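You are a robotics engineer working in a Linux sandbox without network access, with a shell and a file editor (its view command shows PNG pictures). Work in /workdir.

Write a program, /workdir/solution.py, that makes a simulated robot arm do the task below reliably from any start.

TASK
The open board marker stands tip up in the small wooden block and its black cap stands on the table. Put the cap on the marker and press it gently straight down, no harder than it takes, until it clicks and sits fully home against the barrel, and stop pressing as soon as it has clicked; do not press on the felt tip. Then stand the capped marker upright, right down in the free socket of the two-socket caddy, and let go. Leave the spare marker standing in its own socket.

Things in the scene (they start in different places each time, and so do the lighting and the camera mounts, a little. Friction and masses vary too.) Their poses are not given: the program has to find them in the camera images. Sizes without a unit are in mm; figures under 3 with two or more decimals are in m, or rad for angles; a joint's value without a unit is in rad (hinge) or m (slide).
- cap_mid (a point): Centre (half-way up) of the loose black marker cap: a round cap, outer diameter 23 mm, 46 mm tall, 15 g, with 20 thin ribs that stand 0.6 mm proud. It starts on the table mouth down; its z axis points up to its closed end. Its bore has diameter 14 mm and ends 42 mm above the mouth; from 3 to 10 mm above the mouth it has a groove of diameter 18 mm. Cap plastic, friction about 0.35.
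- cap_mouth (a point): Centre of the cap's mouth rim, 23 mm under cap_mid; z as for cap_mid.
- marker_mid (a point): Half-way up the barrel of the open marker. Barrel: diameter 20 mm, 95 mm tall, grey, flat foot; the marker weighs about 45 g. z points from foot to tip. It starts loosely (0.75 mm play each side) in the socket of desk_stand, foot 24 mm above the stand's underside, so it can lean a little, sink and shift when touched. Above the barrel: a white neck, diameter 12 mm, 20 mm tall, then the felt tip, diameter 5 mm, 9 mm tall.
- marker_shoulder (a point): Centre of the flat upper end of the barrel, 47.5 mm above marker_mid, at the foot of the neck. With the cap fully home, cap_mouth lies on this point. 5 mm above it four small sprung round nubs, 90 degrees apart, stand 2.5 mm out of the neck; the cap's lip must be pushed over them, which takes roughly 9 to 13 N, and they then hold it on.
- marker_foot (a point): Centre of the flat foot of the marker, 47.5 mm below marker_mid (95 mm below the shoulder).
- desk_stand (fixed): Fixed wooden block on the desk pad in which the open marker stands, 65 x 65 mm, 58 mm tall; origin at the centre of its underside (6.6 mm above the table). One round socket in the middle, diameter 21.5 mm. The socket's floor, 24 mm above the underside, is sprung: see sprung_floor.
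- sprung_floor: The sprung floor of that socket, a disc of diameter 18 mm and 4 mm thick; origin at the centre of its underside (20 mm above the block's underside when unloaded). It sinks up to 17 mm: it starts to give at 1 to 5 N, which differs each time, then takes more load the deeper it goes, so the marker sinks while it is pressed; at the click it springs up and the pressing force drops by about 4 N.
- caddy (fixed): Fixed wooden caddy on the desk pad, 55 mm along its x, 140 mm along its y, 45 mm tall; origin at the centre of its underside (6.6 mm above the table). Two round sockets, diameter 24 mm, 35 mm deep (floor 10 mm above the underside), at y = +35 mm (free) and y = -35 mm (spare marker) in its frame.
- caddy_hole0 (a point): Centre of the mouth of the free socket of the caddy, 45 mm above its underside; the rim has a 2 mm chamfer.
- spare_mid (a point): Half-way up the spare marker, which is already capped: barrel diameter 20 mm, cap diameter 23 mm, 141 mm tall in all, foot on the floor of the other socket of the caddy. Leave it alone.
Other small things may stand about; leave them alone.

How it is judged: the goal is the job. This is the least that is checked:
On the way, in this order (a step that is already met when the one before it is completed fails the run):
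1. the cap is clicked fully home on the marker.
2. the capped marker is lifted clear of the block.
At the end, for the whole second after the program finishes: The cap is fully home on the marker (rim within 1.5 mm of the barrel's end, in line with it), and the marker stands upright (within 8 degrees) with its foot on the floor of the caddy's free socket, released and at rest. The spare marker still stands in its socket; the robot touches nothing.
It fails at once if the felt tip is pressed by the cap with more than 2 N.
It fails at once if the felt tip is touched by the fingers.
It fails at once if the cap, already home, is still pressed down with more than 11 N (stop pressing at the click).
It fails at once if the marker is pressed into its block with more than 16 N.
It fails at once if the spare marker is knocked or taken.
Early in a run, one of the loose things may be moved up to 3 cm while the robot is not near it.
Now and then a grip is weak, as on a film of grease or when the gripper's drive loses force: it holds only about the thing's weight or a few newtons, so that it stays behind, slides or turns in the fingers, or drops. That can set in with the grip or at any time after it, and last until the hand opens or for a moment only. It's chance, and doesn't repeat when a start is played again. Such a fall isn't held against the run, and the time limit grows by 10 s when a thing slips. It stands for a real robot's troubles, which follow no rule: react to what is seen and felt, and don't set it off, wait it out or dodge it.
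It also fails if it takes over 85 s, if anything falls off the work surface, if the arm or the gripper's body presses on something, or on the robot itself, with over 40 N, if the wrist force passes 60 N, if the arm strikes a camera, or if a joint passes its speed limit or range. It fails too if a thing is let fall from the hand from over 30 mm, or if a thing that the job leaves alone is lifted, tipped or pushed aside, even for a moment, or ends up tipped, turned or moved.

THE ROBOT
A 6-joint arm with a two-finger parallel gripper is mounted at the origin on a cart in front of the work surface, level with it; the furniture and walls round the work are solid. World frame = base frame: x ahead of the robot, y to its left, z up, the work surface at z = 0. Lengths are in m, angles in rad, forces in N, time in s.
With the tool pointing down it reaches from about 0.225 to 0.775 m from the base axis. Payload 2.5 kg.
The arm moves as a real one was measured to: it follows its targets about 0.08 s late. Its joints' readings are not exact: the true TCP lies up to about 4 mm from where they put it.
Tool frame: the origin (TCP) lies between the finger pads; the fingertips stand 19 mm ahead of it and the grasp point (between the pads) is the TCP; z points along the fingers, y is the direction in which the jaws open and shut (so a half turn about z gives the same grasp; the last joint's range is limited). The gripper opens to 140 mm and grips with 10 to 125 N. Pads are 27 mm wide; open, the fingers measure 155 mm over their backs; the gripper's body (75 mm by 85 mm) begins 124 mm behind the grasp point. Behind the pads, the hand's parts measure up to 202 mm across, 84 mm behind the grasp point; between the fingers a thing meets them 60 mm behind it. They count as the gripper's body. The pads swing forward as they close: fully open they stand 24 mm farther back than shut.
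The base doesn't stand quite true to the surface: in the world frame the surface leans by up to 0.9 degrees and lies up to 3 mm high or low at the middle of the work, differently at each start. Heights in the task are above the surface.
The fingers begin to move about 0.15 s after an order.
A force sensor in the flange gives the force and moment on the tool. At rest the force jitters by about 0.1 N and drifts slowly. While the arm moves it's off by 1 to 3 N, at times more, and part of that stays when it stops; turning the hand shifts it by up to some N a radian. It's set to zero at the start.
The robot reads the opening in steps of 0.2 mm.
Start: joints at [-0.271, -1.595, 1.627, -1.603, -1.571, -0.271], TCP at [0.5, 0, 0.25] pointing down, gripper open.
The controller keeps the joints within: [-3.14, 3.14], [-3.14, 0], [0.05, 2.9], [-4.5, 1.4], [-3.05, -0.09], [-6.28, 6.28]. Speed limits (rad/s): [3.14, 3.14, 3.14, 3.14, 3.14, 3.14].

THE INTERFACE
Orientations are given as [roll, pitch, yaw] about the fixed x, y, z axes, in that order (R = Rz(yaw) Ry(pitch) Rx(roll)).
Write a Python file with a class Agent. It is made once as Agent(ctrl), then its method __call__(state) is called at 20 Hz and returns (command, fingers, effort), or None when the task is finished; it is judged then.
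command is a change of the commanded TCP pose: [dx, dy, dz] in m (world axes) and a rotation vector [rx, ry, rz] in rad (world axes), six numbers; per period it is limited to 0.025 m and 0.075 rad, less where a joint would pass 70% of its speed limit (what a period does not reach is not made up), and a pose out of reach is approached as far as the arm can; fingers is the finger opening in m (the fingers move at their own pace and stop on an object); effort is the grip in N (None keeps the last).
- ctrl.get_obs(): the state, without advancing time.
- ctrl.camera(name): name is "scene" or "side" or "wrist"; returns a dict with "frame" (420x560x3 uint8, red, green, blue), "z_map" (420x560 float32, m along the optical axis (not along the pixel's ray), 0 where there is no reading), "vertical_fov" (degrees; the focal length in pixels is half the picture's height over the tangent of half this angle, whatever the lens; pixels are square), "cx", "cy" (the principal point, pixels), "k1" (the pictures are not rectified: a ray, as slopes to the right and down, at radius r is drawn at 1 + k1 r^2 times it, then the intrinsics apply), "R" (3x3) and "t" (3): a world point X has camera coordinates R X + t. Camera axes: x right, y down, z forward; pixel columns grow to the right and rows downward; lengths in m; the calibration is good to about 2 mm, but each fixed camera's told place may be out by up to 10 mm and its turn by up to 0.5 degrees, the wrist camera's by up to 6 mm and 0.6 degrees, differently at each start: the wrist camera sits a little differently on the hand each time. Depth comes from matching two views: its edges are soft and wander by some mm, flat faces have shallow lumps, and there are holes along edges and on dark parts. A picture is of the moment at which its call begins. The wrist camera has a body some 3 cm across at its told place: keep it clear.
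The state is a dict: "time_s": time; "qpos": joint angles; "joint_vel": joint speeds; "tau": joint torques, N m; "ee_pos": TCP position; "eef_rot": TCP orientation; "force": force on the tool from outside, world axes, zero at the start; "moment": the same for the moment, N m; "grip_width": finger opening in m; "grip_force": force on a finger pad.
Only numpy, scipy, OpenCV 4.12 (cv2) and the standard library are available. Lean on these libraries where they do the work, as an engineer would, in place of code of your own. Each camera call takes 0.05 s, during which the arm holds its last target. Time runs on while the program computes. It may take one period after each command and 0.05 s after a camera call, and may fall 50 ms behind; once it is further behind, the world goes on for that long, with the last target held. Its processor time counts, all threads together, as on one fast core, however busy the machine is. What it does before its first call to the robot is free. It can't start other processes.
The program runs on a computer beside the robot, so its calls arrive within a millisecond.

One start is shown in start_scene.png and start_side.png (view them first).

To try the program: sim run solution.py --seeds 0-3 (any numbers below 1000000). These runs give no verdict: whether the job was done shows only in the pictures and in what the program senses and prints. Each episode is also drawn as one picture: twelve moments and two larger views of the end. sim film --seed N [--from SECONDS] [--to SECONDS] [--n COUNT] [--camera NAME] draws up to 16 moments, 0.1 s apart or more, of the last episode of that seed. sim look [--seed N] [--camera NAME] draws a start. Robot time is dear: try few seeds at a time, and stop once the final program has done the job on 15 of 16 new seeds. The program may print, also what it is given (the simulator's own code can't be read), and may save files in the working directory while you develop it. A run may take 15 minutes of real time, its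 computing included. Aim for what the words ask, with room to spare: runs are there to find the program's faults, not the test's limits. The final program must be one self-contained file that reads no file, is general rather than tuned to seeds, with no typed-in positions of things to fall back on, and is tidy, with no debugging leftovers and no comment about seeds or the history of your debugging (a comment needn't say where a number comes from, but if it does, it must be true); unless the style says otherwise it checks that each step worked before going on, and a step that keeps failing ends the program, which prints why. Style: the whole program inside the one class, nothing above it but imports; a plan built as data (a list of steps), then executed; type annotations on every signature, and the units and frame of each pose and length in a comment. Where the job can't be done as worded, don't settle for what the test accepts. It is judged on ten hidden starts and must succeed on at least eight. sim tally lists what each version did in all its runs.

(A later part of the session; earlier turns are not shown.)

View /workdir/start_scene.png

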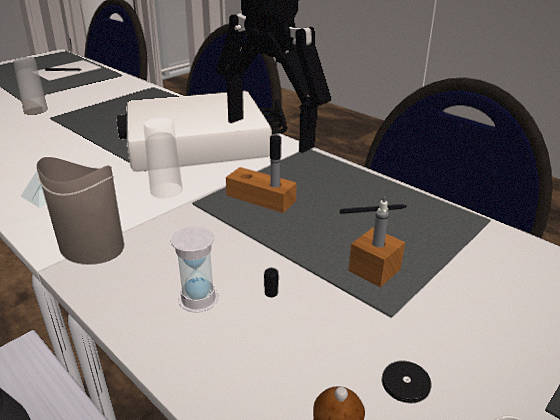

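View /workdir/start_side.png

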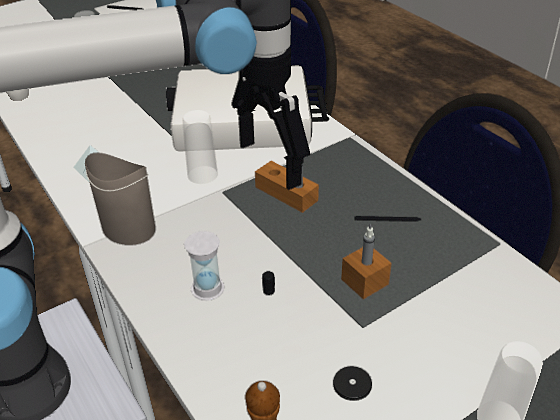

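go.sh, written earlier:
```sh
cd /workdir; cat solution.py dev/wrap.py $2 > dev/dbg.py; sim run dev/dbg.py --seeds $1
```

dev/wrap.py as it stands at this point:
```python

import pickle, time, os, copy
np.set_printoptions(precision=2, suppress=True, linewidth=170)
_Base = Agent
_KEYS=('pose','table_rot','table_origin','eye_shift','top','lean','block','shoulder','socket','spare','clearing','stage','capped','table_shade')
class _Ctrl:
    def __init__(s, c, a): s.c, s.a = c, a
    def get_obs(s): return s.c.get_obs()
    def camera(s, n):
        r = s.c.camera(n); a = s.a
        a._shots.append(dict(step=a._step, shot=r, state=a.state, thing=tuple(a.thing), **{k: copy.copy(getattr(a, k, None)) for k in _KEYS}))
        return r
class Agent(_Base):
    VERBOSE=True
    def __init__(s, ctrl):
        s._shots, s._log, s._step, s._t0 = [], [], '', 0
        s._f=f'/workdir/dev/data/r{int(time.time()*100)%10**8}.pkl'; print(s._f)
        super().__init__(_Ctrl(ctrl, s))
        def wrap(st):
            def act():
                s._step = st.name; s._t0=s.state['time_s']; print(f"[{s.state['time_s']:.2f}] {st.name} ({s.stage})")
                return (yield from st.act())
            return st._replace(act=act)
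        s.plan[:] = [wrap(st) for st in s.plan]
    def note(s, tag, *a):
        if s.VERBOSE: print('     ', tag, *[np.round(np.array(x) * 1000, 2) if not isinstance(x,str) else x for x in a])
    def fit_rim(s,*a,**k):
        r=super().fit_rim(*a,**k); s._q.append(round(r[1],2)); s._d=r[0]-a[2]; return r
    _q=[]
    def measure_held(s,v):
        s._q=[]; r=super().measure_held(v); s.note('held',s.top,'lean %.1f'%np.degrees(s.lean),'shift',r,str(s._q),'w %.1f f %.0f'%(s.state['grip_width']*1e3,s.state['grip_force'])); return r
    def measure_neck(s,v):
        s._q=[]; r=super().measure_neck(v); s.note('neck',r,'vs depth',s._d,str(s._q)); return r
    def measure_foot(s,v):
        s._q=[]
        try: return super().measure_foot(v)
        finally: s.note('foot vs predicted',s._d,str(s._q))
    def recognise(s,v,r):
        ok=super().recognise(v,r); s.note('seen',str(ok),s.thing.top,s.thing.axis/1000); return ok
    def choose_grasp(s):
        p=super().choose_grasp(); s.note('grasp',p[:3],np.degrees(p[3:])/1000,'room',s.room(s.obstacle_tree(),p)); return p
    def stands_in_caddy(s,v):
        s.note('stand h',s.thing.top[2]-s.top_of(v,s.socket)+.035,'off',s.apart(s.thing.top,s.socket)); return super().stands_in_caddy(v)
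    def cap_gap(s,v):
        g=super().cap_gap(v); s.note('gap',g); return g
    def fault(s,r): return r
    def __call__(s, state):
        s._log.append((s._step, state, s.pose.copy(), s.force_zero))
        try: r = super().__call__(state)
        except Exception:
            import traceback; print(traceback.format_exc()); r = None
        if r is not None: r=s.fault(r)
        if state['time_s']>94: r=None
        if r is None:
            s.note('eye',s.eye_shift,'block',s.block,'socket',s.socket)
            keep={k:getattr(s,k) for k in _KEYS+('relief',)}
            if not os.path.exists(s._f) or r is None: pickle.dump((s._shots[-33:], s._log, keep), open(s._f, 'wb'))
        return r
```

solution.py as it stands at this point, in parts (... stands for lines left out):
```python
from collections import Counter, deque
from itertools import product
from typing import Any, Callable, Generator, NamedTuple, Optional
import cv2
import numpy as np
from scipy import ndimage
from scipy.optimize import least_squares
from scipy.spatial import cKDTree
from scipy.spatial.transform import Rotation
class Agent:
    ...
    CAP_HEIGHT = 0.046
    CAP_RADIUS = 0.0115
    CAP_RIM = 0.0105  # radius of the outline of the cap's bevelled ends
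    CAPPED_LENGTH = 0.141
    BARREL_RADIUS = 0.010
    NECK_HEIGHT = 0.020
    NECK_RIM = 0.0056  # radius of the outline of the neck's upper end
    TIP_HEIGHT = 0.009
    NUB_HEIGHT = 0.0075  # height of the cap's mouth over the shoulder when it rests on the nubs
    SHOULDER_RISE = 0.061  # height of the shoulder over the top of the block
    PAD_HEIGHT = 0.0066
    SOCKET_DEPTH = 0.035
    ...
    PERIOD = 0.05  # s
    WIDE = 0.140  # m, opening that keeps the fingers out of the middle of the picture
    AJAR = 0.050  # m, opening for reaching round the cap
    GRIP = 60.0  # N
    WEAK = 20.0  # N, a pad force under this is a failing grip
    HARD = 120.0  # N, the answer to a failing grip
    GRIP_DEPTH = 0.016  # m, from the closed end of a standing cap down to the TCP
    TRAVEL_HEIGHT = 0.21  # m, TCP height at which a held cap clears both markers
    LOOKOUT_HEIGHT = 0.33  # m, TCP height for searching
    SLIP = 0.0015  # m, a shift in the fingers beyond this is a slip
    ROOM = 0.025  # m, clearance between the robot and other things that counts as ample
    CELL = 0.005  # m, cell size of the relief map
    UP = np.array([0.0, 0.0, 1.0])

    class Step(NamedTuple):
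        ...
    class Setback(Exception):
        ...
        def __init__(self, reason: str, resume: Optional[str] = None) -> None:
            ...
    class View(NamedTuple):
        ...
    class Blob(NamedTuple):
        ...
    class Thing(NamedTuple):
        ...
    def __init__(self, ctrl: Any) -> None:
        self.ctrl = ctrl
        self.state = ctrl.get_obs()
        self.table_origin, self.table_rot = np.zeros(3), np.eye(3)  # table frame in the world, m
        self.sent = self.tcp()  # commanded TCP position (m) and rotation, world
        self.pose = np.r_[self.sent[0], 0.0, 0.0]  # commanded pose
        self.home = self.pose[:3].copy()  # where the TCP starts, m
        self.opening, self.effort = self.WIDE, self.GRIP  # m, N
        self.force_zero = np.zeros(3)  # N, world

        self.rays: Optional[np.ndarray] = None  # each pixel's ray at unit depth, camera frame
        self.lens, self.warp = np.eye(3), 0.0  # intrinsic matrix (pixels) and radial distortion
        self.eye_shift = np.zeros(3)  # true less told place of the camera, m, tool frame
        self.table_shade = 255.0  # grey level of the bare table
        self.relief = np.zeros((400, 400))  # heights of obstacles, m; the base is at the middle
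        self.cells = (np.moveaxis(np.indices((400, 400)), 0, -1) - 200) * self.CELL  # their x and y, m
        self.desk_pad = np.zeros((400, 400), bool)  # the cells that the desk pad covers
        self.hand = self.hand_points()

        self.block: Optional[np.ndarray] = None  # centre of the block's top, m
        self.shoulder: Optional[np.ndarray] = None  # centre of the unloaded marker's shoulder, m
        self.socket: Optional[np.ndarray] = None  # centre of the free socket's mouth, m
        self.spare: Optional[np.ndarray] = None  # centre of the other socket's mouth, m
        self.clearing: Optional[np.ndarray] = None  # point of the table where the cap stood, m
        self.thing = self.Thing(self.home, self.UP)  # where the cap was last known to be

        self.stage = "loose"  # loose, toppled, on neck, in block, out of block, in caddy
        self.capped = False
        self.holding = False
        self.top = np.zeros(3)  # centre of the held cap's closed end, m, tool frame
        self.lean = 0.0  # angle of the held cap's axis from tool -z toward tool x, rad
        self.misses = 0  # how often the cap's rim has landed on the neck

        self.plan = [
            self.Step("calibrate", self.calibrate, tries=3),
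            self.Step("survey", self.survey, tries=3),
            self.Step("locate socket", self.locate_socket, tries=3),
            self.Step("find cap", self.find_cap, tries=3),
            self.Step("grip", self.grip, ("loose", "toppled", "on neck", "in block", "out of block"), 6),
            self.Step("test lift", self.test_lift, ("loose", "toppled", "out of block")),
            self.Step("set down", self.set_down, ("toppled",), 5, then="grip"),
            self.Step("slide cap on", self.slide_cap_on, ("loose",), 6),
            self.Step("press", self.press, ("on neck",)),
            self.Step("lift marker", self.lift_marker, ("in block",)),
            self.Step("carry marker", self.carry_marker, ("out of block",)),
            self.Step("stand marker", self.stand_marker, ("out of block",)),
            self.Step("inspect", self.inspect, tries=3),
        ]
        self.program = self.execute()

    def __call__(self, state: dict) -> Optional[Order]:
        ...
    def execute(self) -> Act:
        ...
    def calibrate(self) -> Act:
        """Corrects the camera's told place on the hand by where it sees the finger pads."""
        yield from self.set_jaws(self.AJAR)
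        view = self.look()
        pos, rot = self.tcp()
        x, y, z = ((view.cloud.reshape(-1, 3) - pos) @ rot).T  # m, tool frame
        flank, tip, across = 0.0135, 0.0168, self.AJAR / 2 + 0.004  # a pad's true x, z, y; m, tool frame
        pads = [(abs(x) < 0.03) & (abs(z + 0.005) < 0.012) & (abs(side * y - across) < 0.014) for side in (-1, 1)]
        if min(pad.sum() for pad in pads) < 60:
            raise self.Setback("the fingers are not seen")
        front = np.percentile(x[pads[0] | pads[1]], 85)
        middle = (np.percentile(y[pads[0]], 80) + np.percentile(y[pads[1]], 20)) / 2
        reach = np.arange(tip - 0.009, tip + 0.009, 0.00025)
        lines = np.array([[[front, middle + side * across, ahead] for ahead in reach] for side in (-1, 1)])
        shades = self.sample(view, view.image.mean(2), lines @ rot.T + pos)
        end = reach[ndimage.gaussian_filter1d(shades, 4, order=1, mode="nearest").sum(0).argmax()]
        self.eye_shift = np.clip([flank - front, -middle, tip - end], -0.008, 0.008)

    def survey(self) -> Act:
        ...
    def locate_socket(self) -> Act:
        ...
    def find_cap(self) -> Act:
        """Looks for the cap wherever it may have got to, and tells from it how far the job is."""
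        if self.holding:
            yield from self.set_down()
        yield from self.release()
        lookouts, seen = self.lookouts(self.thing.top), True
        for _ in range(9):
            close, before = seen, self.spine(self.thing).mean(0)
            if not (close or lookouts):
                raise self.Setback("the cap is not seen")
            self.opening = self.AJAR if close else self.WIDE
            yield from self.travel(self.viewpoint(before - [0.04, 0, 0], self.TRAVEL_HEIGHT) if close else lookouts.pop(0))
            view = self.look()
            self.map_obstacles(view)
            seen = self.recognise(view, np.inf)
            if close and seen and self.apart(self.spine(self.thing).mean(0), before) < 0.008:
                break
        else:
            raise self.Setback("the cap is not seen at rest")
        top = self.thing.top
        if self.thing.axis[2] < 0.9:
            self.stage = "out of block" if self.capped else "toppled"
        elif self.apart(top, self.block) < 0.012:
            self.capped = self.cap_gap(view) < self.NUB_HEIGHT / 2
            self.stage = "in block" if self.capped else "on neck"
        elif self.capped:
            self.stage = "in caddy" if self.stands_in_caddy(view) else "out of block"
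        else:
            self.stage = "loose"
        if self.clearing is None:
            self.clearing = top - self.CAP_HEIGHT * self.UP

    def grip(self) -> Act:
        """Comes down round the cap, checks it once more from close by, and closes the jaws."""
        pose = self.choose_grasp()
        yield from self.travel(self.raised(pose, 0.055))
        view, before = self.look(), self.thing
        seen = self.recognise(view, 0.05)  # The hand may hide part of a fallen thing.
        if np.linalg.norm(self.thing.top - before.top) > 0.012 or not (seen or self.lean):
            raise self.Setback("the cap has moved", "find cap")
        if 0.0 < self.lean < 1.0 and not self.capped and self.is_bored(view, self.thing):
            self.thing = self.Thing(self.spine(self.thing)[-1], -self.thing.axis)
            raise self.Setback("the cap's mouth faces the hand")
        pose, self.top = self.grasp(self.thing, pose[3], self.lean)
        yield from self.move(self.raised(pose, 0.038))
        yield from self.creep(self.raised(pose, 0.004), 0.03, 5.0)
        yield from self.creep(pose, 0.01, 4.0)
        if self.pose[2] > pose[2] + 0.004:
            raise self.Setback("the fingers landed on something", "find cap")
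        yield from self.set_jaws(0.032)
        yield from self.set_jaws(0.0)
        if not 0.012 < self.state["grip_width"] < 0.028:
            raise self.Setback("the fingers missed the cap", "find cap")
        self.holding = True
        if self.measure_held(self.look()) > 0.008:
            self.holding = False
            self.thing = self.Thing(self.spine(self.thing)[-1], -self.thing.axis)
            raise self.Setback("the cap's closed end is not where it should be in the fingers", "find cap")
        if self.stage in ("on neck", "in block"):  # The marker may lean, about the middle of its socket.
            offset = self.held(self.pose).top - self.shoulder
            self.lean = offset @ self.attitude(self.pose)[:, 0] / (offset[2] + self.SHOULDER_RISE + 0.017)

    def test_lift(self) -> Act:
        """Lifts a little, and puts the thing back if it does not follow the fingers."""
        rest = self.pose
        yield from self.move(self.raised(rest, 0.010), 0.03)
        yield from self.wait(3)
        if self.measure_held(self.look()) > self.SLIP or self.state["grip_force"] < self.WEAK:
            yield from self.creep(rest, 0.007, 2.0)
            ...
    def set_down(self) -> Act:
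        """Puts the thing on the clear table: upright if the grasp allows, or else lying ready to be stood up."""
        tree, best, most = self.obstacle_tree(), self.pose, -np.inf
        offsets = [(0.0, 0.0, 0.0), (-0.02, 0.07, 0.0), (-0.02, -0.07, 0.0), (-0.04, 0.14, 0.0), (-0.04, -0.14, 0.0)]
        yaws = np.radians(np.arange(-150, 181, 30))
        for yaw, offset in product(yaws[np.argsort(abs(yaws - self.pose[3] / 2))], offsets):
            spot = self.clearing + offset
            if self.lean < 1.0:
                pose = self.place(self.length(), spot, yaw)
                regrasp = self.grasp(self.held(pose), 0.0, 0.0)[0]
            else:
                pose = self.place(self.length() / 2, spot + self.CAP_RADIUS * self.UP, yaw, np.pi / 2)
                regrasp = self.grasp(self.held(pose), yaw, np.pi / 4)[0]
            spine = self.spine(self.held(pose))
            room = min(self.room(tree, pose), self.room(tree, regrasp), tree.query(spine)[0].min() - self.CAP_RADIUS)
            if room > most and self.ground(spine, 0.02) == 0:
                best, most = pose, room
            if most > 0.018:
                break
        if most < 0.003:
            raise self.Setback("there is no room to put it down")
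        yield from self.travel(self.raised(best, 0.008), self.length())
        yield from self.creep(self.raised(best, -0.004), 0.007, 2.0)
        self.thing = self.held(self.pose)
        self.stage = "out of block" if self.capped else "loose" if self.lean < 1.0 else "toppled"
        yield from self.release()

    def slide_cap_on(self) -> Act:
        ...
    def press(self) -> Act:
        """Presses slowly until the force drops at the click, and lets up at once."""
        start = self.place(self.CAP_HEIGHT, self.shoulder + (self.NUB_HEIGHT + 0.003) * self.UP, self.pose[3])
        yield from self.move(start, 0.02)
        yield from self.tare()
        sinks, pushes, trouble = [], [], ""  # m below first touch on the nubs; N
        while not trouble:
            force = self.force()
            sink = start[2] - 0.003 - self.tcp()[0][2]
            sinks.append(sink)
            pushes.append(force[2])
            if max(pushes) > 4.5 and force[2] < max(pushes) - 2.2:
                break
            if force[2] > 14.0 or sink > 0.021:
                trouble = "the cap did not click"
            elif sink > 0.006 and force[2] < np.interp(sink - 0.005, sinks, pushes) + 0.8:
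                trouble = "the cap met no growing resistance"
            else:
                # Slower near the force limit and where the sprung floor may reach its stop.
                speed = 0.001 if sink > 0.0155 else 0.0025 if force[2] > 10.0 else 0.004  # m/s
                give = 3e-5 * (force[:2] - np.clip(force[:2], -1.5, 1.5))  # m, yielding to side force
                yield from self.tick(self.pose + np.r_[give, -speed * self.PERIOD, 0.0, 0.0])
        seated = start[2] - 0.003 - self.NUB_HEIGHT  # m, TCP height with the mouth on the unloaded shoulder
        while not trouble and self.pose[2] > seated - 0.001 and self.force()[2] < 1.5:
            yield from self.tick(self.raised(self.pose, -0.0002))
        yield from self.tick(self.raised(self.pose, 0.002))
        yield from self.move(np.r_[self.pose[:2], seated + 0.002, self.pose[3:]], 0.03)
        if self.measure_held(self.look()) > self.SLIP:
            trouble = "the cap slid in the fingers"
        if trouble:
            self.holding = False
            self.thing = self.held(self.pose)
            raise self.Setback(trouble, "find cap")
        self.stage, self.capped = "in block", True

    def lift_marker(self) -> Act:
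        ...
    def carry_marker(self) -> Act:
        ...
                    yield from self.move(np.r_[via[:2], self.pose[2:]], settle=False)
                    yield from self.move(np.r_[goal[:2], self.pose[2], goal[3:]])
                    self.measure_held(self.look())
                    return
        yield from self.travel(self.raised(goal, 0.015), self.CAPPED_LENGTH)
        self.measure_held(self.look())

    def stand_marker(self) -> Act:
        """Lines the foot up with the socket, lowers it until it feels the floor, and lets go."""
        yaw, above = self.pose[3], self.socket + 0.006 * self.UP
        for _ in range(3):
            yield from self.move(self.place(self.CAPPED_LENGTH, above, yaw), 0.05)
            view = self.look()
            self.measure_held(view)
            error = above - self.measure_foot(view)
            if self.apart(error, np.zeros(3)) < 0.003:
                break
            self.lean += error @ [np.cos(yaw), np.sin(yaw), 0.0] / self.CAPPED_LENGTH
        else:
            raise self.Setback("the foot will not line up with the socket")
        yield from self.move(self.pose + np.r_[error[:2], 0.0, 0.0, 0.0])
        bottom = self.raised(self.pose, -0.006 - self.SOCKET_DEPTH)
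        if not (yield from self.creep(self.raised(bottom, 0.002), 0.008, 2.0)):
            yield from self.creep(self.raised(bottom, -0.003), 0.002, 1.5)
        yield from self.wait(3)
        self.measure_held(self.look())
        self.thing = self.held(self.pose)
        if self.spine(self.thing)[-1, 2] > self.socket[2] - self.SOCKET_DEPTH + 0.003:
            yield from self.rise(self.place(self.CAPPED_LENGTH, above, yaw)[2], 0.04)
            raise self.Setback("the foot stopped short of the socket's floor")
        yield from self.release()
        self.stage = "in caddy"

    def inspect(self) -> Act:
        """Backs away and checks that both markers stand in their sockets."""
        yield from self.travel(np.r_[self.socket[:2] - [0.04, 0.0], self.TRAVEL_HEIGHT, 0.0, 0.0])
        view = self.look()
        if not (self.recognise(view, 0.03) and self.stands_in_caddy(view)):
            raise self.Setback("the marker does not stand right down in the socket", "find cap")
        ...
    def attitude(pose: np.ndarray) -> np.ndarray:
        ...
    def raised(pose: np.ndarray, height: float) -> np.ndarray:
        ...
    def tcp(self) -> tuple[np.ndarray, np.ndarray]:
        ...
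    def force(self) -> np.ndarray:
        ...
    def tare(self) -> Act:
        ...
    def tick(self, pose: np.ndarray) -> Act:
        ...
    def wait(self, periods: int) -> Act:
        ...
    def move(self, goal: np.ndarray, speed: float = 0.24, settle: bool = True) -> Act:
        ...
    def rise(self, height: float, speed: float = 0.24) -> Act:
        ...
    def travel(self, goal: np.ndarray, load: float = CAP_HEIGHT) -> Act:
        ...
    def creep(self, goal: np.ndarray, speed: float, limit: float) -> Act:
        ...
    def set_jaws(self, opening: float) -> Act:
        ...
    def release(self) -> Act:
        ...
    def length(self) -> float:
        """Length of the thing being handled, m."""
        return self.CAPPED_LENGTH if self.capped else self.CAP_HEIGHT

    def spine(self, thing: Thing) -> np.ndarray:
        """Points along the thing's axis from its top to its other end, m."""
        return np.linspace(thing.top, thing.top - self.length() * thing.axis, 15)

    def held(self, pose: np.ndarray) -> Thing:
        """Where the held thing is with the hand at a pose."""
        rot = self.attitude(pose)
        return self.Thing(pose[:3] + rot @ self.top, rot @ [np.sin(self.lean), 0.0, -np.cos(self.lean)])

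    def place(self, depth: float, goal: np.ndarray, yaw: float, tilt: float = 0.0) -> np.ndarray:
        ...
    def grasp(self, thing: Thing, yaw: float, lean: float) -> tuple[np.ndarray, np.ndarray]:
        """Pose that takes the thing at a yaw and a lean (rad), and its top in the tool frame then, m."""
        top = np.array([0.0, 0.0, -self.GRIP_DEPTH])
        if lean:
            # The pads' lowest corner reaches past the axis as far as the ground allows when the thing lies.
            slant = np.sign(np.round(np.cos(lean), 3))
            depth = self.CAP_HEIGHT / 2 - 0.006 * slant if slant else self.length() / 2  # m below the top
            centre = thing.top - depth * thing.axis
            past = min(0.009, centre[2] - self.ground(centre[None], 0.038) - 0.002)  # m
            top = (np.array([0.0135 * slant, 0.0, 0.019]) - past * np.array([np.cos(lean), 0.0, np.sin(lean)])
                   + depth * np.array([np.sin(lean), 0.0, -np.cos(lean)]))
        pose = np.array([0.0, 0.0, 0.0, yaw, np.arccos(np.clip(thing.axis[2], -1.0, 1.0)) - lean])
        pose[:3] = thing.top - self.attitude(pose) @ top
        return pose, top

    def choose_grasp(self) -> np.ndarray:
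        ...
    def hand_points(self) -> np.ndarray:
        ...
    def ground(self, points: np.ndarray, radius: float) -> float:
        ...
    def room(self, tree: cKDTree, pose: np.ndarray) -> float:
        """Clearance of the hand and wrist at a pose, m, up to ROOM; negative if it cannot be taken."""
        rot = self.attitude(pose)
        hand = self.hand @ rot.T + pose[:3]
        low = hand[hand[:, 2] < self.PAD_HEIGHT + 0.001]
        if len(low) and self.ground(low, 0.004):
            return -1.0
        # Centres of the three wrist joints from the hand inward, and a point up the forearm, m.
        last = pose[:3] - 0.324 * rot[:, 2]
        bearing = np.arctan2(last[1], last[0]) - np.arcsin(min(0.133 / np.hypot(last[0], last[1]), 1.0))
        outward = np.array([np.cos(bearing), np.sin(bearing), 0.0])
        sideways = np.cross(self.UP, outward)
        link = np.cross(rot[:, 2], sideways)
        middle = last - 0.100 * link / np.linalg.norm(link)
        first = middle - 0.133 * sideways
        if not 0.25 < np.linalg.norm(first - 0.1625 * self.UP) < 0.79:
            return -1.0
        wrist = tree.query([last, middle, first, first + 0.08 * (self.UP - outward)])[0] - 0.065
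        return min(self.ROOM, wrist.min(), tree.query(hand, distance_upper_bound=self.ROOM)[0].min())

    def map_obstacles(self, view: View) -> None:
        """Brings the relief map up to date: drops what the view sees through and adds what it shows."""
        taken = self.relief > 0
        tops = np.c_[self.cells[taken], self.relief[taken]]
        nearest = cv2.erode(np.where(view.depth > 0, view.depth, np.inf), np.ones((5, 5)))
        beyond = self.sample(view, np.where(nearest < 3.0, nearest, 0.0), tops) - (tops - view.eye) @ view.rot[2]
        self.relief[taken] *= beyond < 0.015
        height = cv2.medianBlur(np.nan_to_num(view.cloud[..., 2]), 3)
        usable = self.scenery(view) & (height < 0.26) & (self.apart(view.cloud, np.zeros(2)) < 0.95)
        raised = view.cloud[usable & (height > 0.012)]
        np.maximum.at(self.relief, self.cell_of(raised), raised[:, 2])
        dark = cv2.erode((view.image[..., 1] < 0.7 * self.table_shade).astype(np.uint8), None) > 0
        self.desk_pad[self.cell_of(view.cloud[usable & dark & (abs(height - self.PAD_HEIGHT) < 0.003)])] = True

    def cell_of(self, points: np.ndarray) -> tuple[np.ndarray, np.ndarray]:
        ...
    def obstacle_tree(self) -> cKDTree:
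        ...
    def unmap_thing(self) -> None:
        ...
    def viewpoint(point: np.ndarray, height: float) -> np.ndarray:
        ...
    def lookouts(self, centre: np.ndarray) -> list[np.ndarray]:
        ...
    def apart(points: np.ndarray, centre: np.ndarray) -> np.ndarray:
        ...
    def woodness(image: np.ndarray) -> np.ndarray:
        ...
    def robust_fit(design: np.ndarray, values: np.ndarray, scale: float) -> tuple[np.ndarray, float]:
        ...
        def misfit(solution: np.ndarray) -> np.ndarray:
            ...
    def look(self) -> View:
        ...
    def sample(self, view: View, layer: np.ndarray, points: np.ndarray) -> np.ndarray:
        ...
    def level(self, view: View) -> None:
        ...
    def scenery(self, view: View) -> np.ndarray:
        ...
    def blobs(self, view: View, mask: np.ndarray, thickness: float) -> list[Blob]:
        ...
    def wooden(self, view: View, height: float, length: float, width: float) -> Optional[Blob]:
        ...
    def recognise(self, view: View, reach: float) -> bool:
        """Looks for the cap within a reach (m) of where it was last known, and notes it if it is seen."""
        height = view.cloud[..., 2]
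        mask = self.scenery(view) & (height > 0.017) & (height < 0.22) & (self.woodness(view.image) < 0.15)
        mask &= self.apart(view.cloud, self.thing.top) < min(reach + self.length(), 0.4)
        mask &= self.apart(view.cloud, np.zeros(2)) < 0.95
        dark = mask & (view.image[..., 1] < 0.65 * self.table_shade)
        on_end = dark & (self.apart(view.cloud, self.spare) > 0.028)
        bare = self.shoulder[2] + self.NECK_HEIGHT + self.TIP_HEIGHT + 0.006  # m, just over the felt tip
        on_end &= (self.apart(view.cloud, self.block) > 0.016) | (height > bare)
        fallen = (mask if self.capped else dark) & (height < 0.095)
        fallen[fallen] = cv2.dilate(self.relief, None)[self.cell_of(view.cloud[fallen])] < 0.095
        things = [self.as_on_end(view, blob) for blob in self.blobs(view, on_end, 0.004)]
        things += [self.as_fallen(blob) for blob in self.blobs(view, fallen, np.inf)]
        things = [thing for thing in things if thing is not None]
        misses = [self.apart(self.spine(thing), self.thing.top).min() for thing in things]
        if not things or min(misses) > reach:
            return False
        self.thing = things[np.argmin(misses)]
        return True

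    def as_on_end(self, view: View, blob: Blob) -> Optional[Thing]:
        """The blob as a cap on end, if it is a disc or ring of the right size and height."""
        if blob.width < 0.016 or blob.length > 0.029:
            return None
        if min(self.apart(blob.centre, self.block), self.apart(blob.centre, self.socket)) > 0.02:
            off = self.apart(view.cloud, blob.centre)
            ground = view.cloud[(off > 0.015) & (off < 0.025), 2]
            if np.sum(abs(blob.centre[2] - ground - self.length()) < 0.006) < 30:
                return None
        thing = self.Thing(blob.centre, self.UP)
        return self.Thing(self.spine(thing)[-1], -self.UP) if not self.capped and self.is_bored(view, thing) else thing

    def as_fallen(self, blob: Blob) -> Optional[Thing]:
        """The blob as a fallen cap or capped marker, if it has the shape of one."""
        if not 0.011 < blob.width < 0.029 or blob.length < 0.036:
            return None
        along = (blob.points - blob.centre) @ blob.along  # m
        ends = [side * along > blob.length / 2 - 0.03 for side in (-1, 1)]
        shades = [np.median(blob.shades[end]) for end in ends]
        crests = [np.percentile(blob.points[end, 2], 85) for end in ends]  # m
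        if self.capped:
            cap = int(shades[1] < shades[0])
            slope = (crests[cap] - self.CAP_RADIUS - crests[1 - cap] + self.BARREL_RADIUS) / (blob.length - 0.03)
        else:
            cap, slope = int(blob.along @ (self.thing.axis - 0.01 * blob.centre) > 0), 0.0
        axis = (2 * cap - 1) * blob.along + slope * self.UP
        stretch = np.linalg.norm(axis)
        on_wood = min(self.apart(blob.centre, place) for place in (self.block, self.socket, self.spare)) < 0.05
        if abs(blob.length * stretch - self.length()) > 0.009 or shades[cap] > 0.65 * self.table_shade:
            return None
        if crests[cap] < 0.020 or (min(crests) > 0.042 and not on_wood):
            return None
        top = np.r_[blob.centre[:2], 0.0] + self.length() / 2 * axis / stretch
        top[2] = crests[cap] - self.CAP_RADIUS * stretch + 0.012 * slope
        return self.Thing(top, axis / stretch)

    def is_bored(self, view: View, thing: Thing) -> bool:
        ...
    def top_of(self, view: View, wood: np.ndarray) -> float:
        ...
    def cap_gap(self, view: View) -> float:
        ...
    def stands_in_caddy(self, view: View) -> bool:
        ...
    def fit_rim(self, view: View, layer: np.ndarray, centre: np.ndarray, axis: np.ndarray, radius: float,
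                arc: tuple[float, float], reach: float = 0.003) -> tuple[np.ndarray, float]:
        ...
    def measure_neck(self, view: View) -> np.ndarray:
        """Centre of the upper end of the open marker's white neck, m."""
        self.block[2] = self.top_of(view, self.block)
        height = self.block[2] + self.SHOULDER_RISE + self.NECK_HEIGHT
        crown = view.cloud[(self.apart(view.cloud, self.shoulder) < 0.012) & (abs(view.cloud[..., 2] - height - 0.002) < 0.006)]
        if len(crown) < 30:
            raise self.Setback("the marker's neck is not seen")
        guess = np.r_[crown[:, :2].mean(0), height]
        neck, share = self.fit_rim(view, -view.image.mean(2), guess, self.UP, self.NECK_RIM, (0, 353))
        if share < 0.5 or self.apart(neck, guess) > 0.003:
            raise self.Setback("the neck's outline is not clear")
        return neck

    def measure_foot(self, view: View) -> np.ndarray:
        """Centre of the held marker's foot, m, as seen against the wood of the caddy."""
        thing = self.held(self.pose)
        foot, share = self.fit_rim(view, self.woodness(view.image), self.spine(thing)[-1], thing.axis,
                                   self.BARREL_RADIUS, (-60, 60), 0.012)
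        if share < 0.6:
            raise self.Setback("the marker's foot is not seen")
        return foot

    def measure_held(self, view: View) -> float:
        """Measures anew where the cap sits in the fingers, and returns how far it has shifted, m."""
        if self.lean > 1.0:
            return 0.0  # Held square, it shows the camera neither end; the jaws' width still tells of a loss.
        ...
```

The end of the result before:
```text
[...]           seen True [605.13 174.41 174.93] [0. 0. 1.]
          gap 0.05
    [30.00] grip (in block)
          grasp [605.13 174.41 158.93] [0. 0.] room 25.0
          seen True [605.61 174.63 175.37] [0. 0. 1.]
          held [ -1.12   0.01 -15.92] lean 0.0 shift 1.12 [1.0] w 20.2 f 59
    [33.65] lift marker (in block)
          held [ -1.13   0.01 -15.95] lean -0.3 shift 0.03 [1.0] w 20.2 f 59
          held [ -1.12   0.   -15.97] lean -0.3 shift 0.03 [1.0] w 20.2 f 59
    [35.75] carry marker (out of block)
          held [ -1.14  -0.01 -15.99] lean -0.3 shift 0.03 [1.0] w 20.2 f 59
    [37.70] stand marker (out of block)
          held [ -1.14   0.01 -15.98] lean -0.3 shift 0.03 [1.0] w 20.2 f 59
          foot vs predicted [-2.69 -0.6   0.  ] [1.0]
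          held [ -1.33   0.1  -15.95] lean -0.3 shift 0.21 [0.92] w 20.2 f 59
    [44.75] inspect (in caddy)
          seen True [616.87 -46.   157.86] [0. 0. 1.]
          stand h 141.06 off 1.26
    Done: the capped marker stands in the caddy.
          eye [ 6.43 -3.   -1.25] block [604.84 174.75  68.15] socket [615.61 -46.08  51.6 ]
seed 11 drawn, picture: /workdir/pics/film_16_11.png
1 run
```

```bash
cd /workdir; python3 - <<'E'
import re
s=open('solution.py').read()
def rep(a,b,n=1):
    global s
    assert s.count(a)==n,(s.count(a),a); s=s.replace(a,b)
def meth(name,new):
    global s
    m=re.search(r'    def %s\(.*?\n\n(?=    (def |@|# -))'%name,s,re.S); assert m,name
    s=s[:m.start()]+new.lstrip('\n')+'\n'+s[m.end():]
meth('grip','''
    def grip(self) -> Act:
        """Comes down round the cap, measuring it once more from close by, and closes the jaws."""
        pose, before = self.choose_grasp(), self.thing
        yield from self.travel(self.raised(pose, 0.055))
        view = self.look()
        seen = self.recognise(view, 0.05)
        if self.lean and self.thing.axis @ before.axis < 0:  # A cap on end shows its bore only from above.
            self.thing = self.reversed(self.thing)
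        if np.linalg.norm(self.thing.top - before.top) > 0.012 or not (seen or self.lean):
            raise self.Setback("the cap is not as it was seen", "find cap")
        if 0.0 < self.lean < 1.0 and not self.capped and self.is_bored(view, self.thing):
            self.thing = self.reversed(self.thing)
            raise self.Setback("the cap's mouth faces the hand")
        pose, self.top = self.grasp(self.thing, pose[3], self.lean)
        yield from self.move(self.raised(pose, 0.038))
        if not (yield from self.creep(self.raised(pose, 0.005), 0.03, 5.0)):
            yield from self.creep(pose, 0.012, 4.0)
        if self.pose[2] > pose[2] + 0.004:
            raise self.Setback("the fingers landed on something", "find cap")
        yield from self.set_jaws(0.032)
        yield from self.set_jaws(0.0)
        if not 0.012 < self.state["grip_width"] < 0.028:
            raise self.Setback("the fingers missed the cap", "find cap")
        self.holding = True
        if self.measure_held(self.look()) > 0.008:
            self.holding, self.thing = False, self.reversed(self.thing)
            raise self.Setback("the cap's closed end is not where it should be in the fingers", "find cap")
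        if self.stage in ("on neck", "in block"):  # The marker may lean, about a point 17 mm down its socket.
            offset = self.held(self.pose).top - self.shoulder  # m
            self.lean = offset @ self.attitude(self.pose)[:, 0] / (offset[2] + self.SHOULDER_RISE + 0.017)
''')
rep('''    def held(self, pose''','''    def reversed(self, thing: Thing) -> Thing:
        """The thing in the same place with its ends exchanged."""
        return self.Thing(self.spine(thing)[-1], -thing.axis)

    def held(self, pose''')
s=s.replace('self.reversed(','self.flipped(').replace('def reversed(','def flipped(')
rep('self.Thing(self.spine(thing)[-1], -self.UP) if not','self.flipped(thing) if not')
rep('''            self.holding = False
            raise self.Setback("the grip is weak"''','''            yield from self.release()
            raise self.Setback("the grip is weak"''')
rep('''            self.holding = False
            self.thing = self.held(self.pose)
            raise self.Setback(trouble''','''            yield from self.release()
            raise self.Setback(trouble''')
rep('''        self.thing = self.held(self.pose)
        self.stage = "out''','''        self.stage = "out''')
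rep('''        self.holding = False
        yield from self.set_jaws(self.AJAR)
''','''        """Opens the jaws, noting where what they held is left."""
        if self.holding:
            self.holding, self.thing = False, self.held(self.pose)
        yield from self.set_jaws(self.AJAR)
''')
rep('''            self.holding = False
            self.thing = self.held(self.pose)
            raise self.Setback("it fell''','''            self.holding, self.thing = False, self.held(self.pose)
            raise self.Setback("it fell''')
rep('''        yield from self.move(np.r_[self.pose[:2], seated + 0.002, self.pose[3:]], 0.03)
''','''        yield from self.rise(seated + 0.002, 0.03)
        yield from self.wait(4)
''')
meth('stand_marker','''
    def stand_marker(self) -> Act:
        """Lines the foot up with the socket, lowers it until it feels the floor, and lets go."""
        yaw, above, floor = self.pose[3], self.socket + 0.006 * self.UP, self.socket[2] - self.SOCKET_DEPTH  # rad, m, m
        for _ in range(3):
            yield from self.move(self.place(self.CAPPED_LENGTH, above, yaw), 0.05)
            view = self.look()
            self.measure_held(view)
            error = above - self.measure_foot(view)  # m
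            swing = error @ [np.cos(yaw), np.sin(yaw), 0.0] / self.CAPPED_LENGTH  # rad, turn in the fingers
            if abs(swing) < 0.02:
                break
            self.lean += swing
        else:
            raise self.Setback("the foot will not line up with the socket")
        yield from self.move(self.pose + np.r_[error[:2], 0.0, 0.0, 0.0])
        bottom = self.raised(self.pose, floor - above[2])
        if not (yield from self.creep(self.raised(bottom, 0.002), 0.008, 2.0)):
            yield from self.creep(self.raised(bottom, -0.004), 0.002, 1.5)
        yield from self.wait(3)
        self.measure_held(self.look())
        if abs(self.spine(self.held(self.pose))[-1, 2] - floor) > 0.003:
            yield from self.rise(self.place(self.CAPPED_LENGTH, above, yaw)[2], 0.04)
            raise self.Setback("the foot did not come to rest on the socket's floor")
        yield from self.release()
        self.stage = "in caddy"
''')
rep('''        if share < 0.5 or self.apart(neck, guess) > 0.003:
            raise self.Setback("the neck's outline is not clear")
        return neck
''','''        return neck if share > 0.5 and self.apart(neck, guess) < 0.003 else guess
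''')
rep('''white neck, m."""''','''white neck, m: by its outline, or by depth if that is unclear."""''')
meth('measure_foot','''
    def measure_foot(self, view: View) -> np.ndarray:
        """Centre of the held marker's foot, m: by its outline on the wood, or by the cap's axis if that is unclear."""
        thing = self.held(self.pose)
        guess = self.spine(thing)[-1]
        foot, share = self.fit_rim(view, self.woodness(view.image), guess, thing.axis, self.BARREL_RADIUS, (-60, 60), 0.012)
        return foot if share > 0.6 else guess
''')
meth('level','''
    def bare_table(self, view: View) -> np.ndarray:
        """Points (m) of the bright table top in a view. Notes its shade and its height there."""
        points, shades = view.cloud[::5, ::5], view.image[::5, ::5, 1]
        low = abs(points[..., 2]) < 0.025
        if low.sum() < 500:
            raise self.Setback("the table is not seen")
        self.table_shade = np.percentile(shades[low], 92)
        points = points[low & (shades > 0.75 * self.table_shade)]
        self.table_height = float(np.median(points[:, 2]))
        return points

    def level(self, view: View) -> None:
        """Lays the table frame on the table top."""
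        points = self.bare_table(view)
        (slope_x, slope_y, height), _ = self.robust_fit(np.c_[points[:, :2], np.ones(len(points))], points[:, 2], 0.002)
        tilt = Rotation.align_vectors([[-slope_x, -slope_y, 1.0]], [self.UP])[0].as_matrix()
        self.table_origin = self.table_origin + self.table_rot @ (height * self.UP)
        self.table_rot = self.table_rot @ tilt
        self.pose = np.r_[(self.pose[:3] - height * self.UP) @ tilt, self.pose[3:]]
''')
rep('''  # grey level of the bare table
''','''  # green level of the bare table in the last mapped view
        self.table_height = 0.0  # m, its height there; calibration errors leave it a little off 0
''')
rep('''        height = cv2.medianBlur(np.nan_to_num(view.cloud[..., 2]), 3)
''','''        self.bare_table(view)
        height = cv2.medianBlur(np.nan_to_num(view.cloud[..., 2]), 3) - self.table_height  # m
''')
rep('''(height > 0.017) & (height < 0.22) & (self.woodness(view.image) < 0.15)''','''(height > self.table_height + 0.017) & (self.woodness(view.image) < 0.15)''')
rep('''        on_end = dark & (self.apart''','''        on_end = dark & (height < 0.22) & (self.apart''')
rep('crests[cap] < 0.020 or','crests[cap] < self.table_height + 0.020 or')
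rep('centre[2] - self.ground(centre[None], 0.038) - 0.002)','centre[2] - self.table_height - self.ground(centre[None], 0.038) - 0.002)')
rep('hand[:, 2] < self.PAD_HEIGHT + 0.001]','hand[:, 2] < self.table_height + self.PAD_HEIGHT + 0.001]')
rep('blob.width < 0.016 or','blob.width < 0.013 or')
rep('TRAVEL_HEIGHT = 0.21','TRAVEL_HEIGHT = 0.22')
rep("0.0135, 0.0168, self.AJAR / 2 + 0.004  # a pad's true x, z, y; m, tool frame","0.0135, 0.016, self.AJAR / 2 + 0.004  # x, z, y at which a pad should show; m, tool frame")
open('solution.py','w').write(s)
w=open('dev/wrap.py').read().replace("'table_shade')","'table_shade','table_height')").replace("'socket',s.socket)","'socket',s.socket,'floor',s.table_height)")
w=w.replace("    def fault(s,r): return r","""    def press(s):
        n=len(s._log)
        try: yield from super().press()
        finally:
            F=np.array([l[1]['force']-s.force_zero for l in s._log[n+8:]]); k=F[:,2].argmax(); print('      press peak',F[k],'then',F[k+1:k+6,2])
    def fault(s,r): return r""")
open('dev/wrap.py','w').write(w)
E
rm dev/data/r2224*.pkl dev/data/r2225*; bash dev/go.sh 12-17 | grep -v '^ *\['
```

```text
seed 12: ran (36.85 s)
  peaks (forces smoothed over 0.04 s; joint_speed as a share of its limit): {'wrist_N': 11.39, 'joint_speed': 0.33}
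  printed:
    /workdir/dev/data/r22436248.pkl
          seen True [504.03 -49.5   45.78] [0. 0. 1.]
          seen True [490.68 -40.75  44.9 ] [0. 0. 1.]
          seen True [490.21 -40.09  44.94] [0. 0. 1.]
          grasp [490.21 -40.09  28.94] [0. 0.] room 25.0
          seen True [491.15 -40.25  45.7 ] [0. 0. 1.]
          held [ -0.66   0.07 -16.2 ] lean 0.0 shift 0.69 [1.0, 1.0] w 20.5 f 58
          held [ -0.68   0.04 -16.15] lean 0.0 shift 0.06 [1.0, 1.0] w 20.5 f 58
          held [ -0.58   0.06 -16.14] lean 0.0 shift 0.1 [1.0, 1.0] w 20.5 f 58
          neck [ 617.27 -125.36  146.38] vs depth [-1.05  0.04  0.  ] [0.84]
          held [ -0.67   0.06 -16.43] lean 0.0 shift 0.3 [1.0] w 20.5 f 59
          press peak [ 0.4   0.78 12.52] then [7.26 6.22 5.89 5.2  3.59]
          held [ -0.66   0.07 -16.46] lean 0.0 shift 0.04 [1.0] w 20.5 f 59
          held [ -0.64   0.06 -16.5 ] lean 0.0 shift 0.04 [1.0] w 20.5 f 59
          held [ -0.72   0.21 -16.4 ] lean 0.0 shift 0.2 [1.0] w 20.5 f 59
          held [ -0.83   0.24 -16.4 ] lean 0.0 shift 0.11 [0.92] w 20.5 f 59
          foot vs predicted [-1.94 -0.56  0.  ] [1.0]
          held [ -0.87   0.04 -16.46] lean 0.0 shift 0.22 [1.0] w 20.5 f 59
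          seen True [625.58 238.5  158.49] [0. 0. 1.]
          stand h 140.89 off 1.87
    Done: the capped marker stands in the caddy.
          eye [ 0.16 -0.08  4.25] block [ 617.28 -125.93   65.38] socket [623.9  237.67  52.45] floor -0.86
seed 13: ran (35.15 s)
  peaks (forces smoothed over 0.04 s; joint_speed as a share of its limit): {'wrist_N': 8.99, 'joint_speed': 0.33}
  printed:
    /workdir/dev/data/r22436225.pkl
          seen True [459.63  53.34  45.69] [0. 0. 1.]
          seen True [459.07  53.57  45.82] [0. 0. 1.]
          grasp [459.07  53.57  29.82] [0. 0.] room 25.0
          seen True [457.87  55.68  46.28] [0. 0. 1.]
          held [ -0.63   0.29 -16.23] lean 0.0 shift 0.73 [0.98, 1.0] w 20.0 f 58
          held [ -0.65   0.29 -16.19] lean 0.0 shift 0.04 [0.98, 1.0] w 20.0 f 58
          held [ -0.72   0.24 -16.19] lean 0.0 shift 0.08 [0.98, 1.0] w 20.0 f 58
          neck [602.22 -77.56 145.02] vs depth [-1.4  -0.07  0.  ] [0.8]
          held [ -0.75   0.21 -16.17] lean 0.0 shift 0.05 [0.98] w 20.0 f 58
          press peak [-0.37 -0.21  9.7 ] then [8.57 5.09 4.52 4.29 2.44]
          held [ -0.73   0.2  -16.21] lean 0.0 shift 0.05 [0.98] w 20.0 f 58
          held [ -0.73   0.21 -16.19] lean 0.0 shift 0.02 [0.98] w 20.0 f 58
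          held [ -0.97   0.22 -16.14] lean 0.0 shift 0.24 [0.98] w 20.0 f 58
          held [ -1.     0.19 -16.13] lean 0.0 shift 0.05 [0.98] w 20.0 f 58
          foot vs predicted [-0.75 -0.69  0.  ] [1.0]
          held [ -0.98   0.14 -16.15] lean 0.0 shift 0.05 [0.98] w 20.0 f 59
          seen True [666.4  228.94 160.31] [0. 0. 1.]
          stand h 140.72 off 1.28
    Done: the capped marker stands in the caddy.
          eye [ 1.5  -3.87  3.  ] block [602.19 -77.85  64.02] socket [665.24 228.42  54.47] floor 0.18
seed 14: ran (38.85 s)
  peaks (forces smoothed over 0.04 s; joint_speed as a share of its limit): {'wrist_N': 10.33, 'joint_speed': 0.43}
  printed:
    /workdir/dev/data/r22436250.pkl
          seen True [490.16 118.93  45.99] [0. 0. 1.]
          seen True [511.66 115.46  45.28] [0. 0. 1.]
          seen True [511.6  114.99  45.35] [0. 0. 1.]
          grasp [511.6  114.99  29.35] [0. 0.] room 25.0
          seen True [512.1  115.82  45.51] [0. 0. 1.]
          held [ -0.76  -0.24 -16.  ] lean 0.0 shift 0.79 [1.0, 1.0] w 20.5 f 58
          held [ -0.77  -0.25 -15.95] lean 0.0 shift 0.05 [1.0, 1.0] w 20.5 f 58
          held [ -0.7   -0.25 -16.02] lean 0.0 shift 0.1 [1.0, 1.0] w 20.5 f 58
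          neck [ 635.12 -103.15  145.76] vs depth [-0.79 -0.53  0.  ] [0.9]
          held [ -0.7   -0.25 -15.98] lean 0.0 shift 0.04 [0.8] w 20.2 f 59
          press peak [ 0.02  0.37 10.72] then [9.6  6.07 5.29 5.19 3.73]
          held [ -0.89  -0.1  -15.99] lean 0.0 shift 0.24 [0.9] w 20.2 f 59
          held [ -0.88  -0.12 -16.01] lean 0.0 shift 0.02 [1.0] w 20.2 f 59
          held [ -1.17  -0.15 -15.97] lean 0.0 shift 0.29 [1.0] w 20.2 f 59
          held [ -1.19  -0.16 -15.93] lean 0.0 shift 0.05 [1.0] w 20.2 f 59
          foot vs predicted [-1.12 -1.88  0.  ] [1.0]
          held [ -1.16  -0.18 -16.01] lean 0.0 shift 0.08 [1.0] w 20.2 f 59
    28.4 s, stand marker: the foot did not come to rest on the socket's floor.
          held [ -1.17  -0.15 -15.98] lean 0.0 shift 0.03 [1.0] w 20.2 f 59
          foot vs predicted [-1.11 -1.98  0.  ] [1.0]
          held [ -1.13  -0.24 -16.01] lean 0.0 shift 0.1 [1.0] w 20.2 f 59
          seen True [643.95 206.73 158.03] [0. 0. 1.]
          stand h 140.81 off 3.07
    Done: the capped marker stands in the caddy.
          eye [ 3.94 -2.29  1.75] block [ 635.66 -103.04   64.76] socket [643.19 203.75  52.1 ] floor -0.54
seed 15: ran (34.7 s)
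  peaks (forces smoothed over 0.04 s; joint_speed as a share of its limit): {'wrist_N': 10.21, 'joint_speed': 0.52}
  printed:
    /workdir/dev/data/r22436225.pkl
          seen True [465.51  16.49  46.18] [0. 0. 1.]
          seen True [484.82  32.34  44.35] [0. 0. 1.]
          seen True [485.75  32.5   44.54] [0. 0. 1.]
          grasp [485.75  32.5   28.54] [0. 0.] room 25.0
          seen True [488.38  32.38  46.06] [0. 0. 1.]
          held [ -0.28   0.   -16.19] lean 0.0 shift 0.34 [1.0, 1.0] w 20.5 f 58
          held [ -0.31   0.01 -16.11] lean 0.0 shift 0.09 [1.0, 1.0] w 20.5 f 58
          held [ -0.22   0.07 -16.09] lean 0.0 shift 0.12 [1.0, 1.0] w 20.5 f 58
          neck [637.35 196.18 147.94] vs depth [-1.06 -0.12  0.  ] [0.82]
          held [ -0.73   0.09 -16.09] lean 0.0 shift 0.52 [1.0] w 20.5 f 59
          press peak [-0.81  0.55 10.71] then [10.23  5.88  5.81  5.45  4.44]
          held [ -0.74   0.09 -16.06] lean 0.0 shift 0.03 [1.0] w 20.5 f 59
          held [ -0.48   0.06 -16.13] lean 0.0 shift 0.27 [1.0] w 20.5 f 59
          held [ -0.85   0.01 -16.03] lean 0.0 shift 0.38 [1.0] w 20.5 f 59
          held [ -0.82  -0.03 -16.05] lean 0.0 shift 0.05 [1.0] w 20.5 f 59
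          foot vs predicted [-0.8  -0.56  0.  ] [1.0]
          held [ -0.78   0.   -16.07] lean 0.0 shift 0.06 [1.0] w 20.5 f 59
          seen True [633.83 -94.1  159.2 ] [0. 0. 1.]
          stand h 141.07 off 2.51
    Done: the capped marker stands in the caddy.
          eye [1.71 4.72 4.25] block [637.35 196.45  66.94] socket [633.35 -96.57  52.62] floor -1.37
seed 16: ran (34.65 s)
  peaks (forces smoothed over 0.04 s; joint_speed as a share of its limit): {'wrist_N': 7.68, 'joint_speed': 0.34}
  printed:
    /workdir/dev/data/r22442911.pkl
          seen True [457.19 -36.    45.61] [0. 0. 1.]
          seen True [458.11 -35.96  44.86] [0. 0. 1.]
          grasp [458.11 -35.96  28.86] [0. 0.] room 25.0
          seen True [458.89 -34.27  46.17] [0. 0. 1.]
          held [ -0.75  -0.06 -16.3 ] lean 0.0 shift 0.81 [1.0, 1.0] w 20.5 f 58
          held [ -0.73  -0.05 -16.34] lean 0.0 shift 0.05 [1.0, 1.0] w 20.5 f 58
          held [ -0.68  -0.05 -16.24] lean 0.0 shift 0.12 [1.0, 1.0] w 20.5 f 58
          neck [ 633.09 -141.46  146.35] vs depth [-1.12  0.19  0.  ] [0.96]
          held [ -0.95  -0.04 -16.18] lean 0.0 shift 0.28 [0.86] w 20.5 f 58
          press peak [-0.21  0.3   8.13] then [7.95 7.98 7.94 8.1  8.05]
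          held [ -0.9   -0.03 -16.23] lean 0.0 shift 0.07 [1.0] w 20.5 f 58
          held [ -0.9   -0.03 -16.24] lean 0.0 shift 0.02 [1.0] w 20.5 f 58
          held [ -0.88  -0.05 -16.25] lean 0.0 shift 0.03 [1.0] w 20.5 f 58
          held [ -0.94  -0.14 -16.21] lean 0.0 shift 0.11 [1.0] w 20.5 f 58
          foot vs predicted [-0.75  0.78  0.  ] [1.0]
          held [ -1.08  -0.02 -16.19] lean 0.0 shift 0.19 [1.0] w 20.5 f 59
          seen True [623.76 204.   161.18] [0. 0. 1.]
          stand h 141.4 off 1.98
    Done: the capped marker stands in the caddy.
          eye [ 5.3  -0.18  2.75] block [ 633.04 -141.07   65.35] socket [622.29 205.33  54.67] floor -1.15
seed 17: ran (37.75 s)
  peaks (forces smoothed over 0.04 s; joint_speed as a share of its limit): {'wrist_N': 10.25, 'joint_speed': 0.42}
  printed:
    /workdir/dev/data/r22443094.pkl
          seen True [ 487.65 -110.62   45.51] [0. 0. 1.]
          seen True [ 487.03 -127.42   43.45] [0. 0. 1.]
          seen True [ 487.07 -129.46   43.38] [0. 0. 1.]
          grasp [ 487.07 -129.46   27.38] [0. 0.] room 25.0
          seen True [ 488.37 -126.75   43.45] [0. 0. 1.]
          held [ -0.35  -0.07 -15.87] lean 0.0 shift 0.38 [1.0, 1.0] w 20.5 f 58
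          held [ -0.38  -0.07 -15.81] lean 0.0 shift 0.07 [1.0, 1.0] w 20.5 f 58
          held [ -0.28  -0.09 -15.79] lean 0.0 shift 0.1 [1.0, 1.0] w 20.5 f 58
          neck [648.21 155.64 147.31] vs depth [-1.    0.04  0.  ] [0.86]
          held [ -0.46  -0.17 -15.86] lean 0.0 shift 0.21 [1.0] w 20.5 f 59
          press peak [-0.46  0.38  9.96] then [5.96 5.2  5.34 3.8  3.15]
          held [ -0.47  -0.17 -15.88] lean 0.0 shift 0.02 [1.0] w 20.5 f 59
          held [ -0.29  -0.18 -15.85] lean 0.0 shift 0.18 [1.0] w 20.5 f 59
          held [ -0.49  -0.17 -15.9 ] lean 0.0 shift 0.21 [0.92] w 20.5 f 59
          held [ -0.5   -0.19 -15.88] lean 0.0 shift 0.03 [1.0] w 20.5 f 59
          foot vs predicted [-0.45 -1.99  0.  ] [1.0]
          held [ -0.52  -0.21 -15.8 ] lean 0.0 shift 0.08 [1.0] w 20.5 f 59
          seen True [606.36 -81.22 156.13] [0. 0. 1.]
          stand h 140.55 off 1.03
    Done: the capped marker stands in the caddy.
          eye [-1.88 -0.25  6.  ] block [648.24 155.35  66.31] socket [605.49 -81.77  50.37] floor -2.37
seed 12 drawn, picture: /workdir/pics/film_22_12.png
seed 13 drawn, picture: /workdir/pics/film_22_13.png
seed 14 drawn, picture: /workdir/pics/film_22_14.png
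seed 15 drawn, picture: /workdir/pics/film_22_15.png
seed 16 drawn, picture: /workdir/pics/film_22_16.png
seed 17 drawn, picture: /workdir/pics/film_22_17.png
6 run
```

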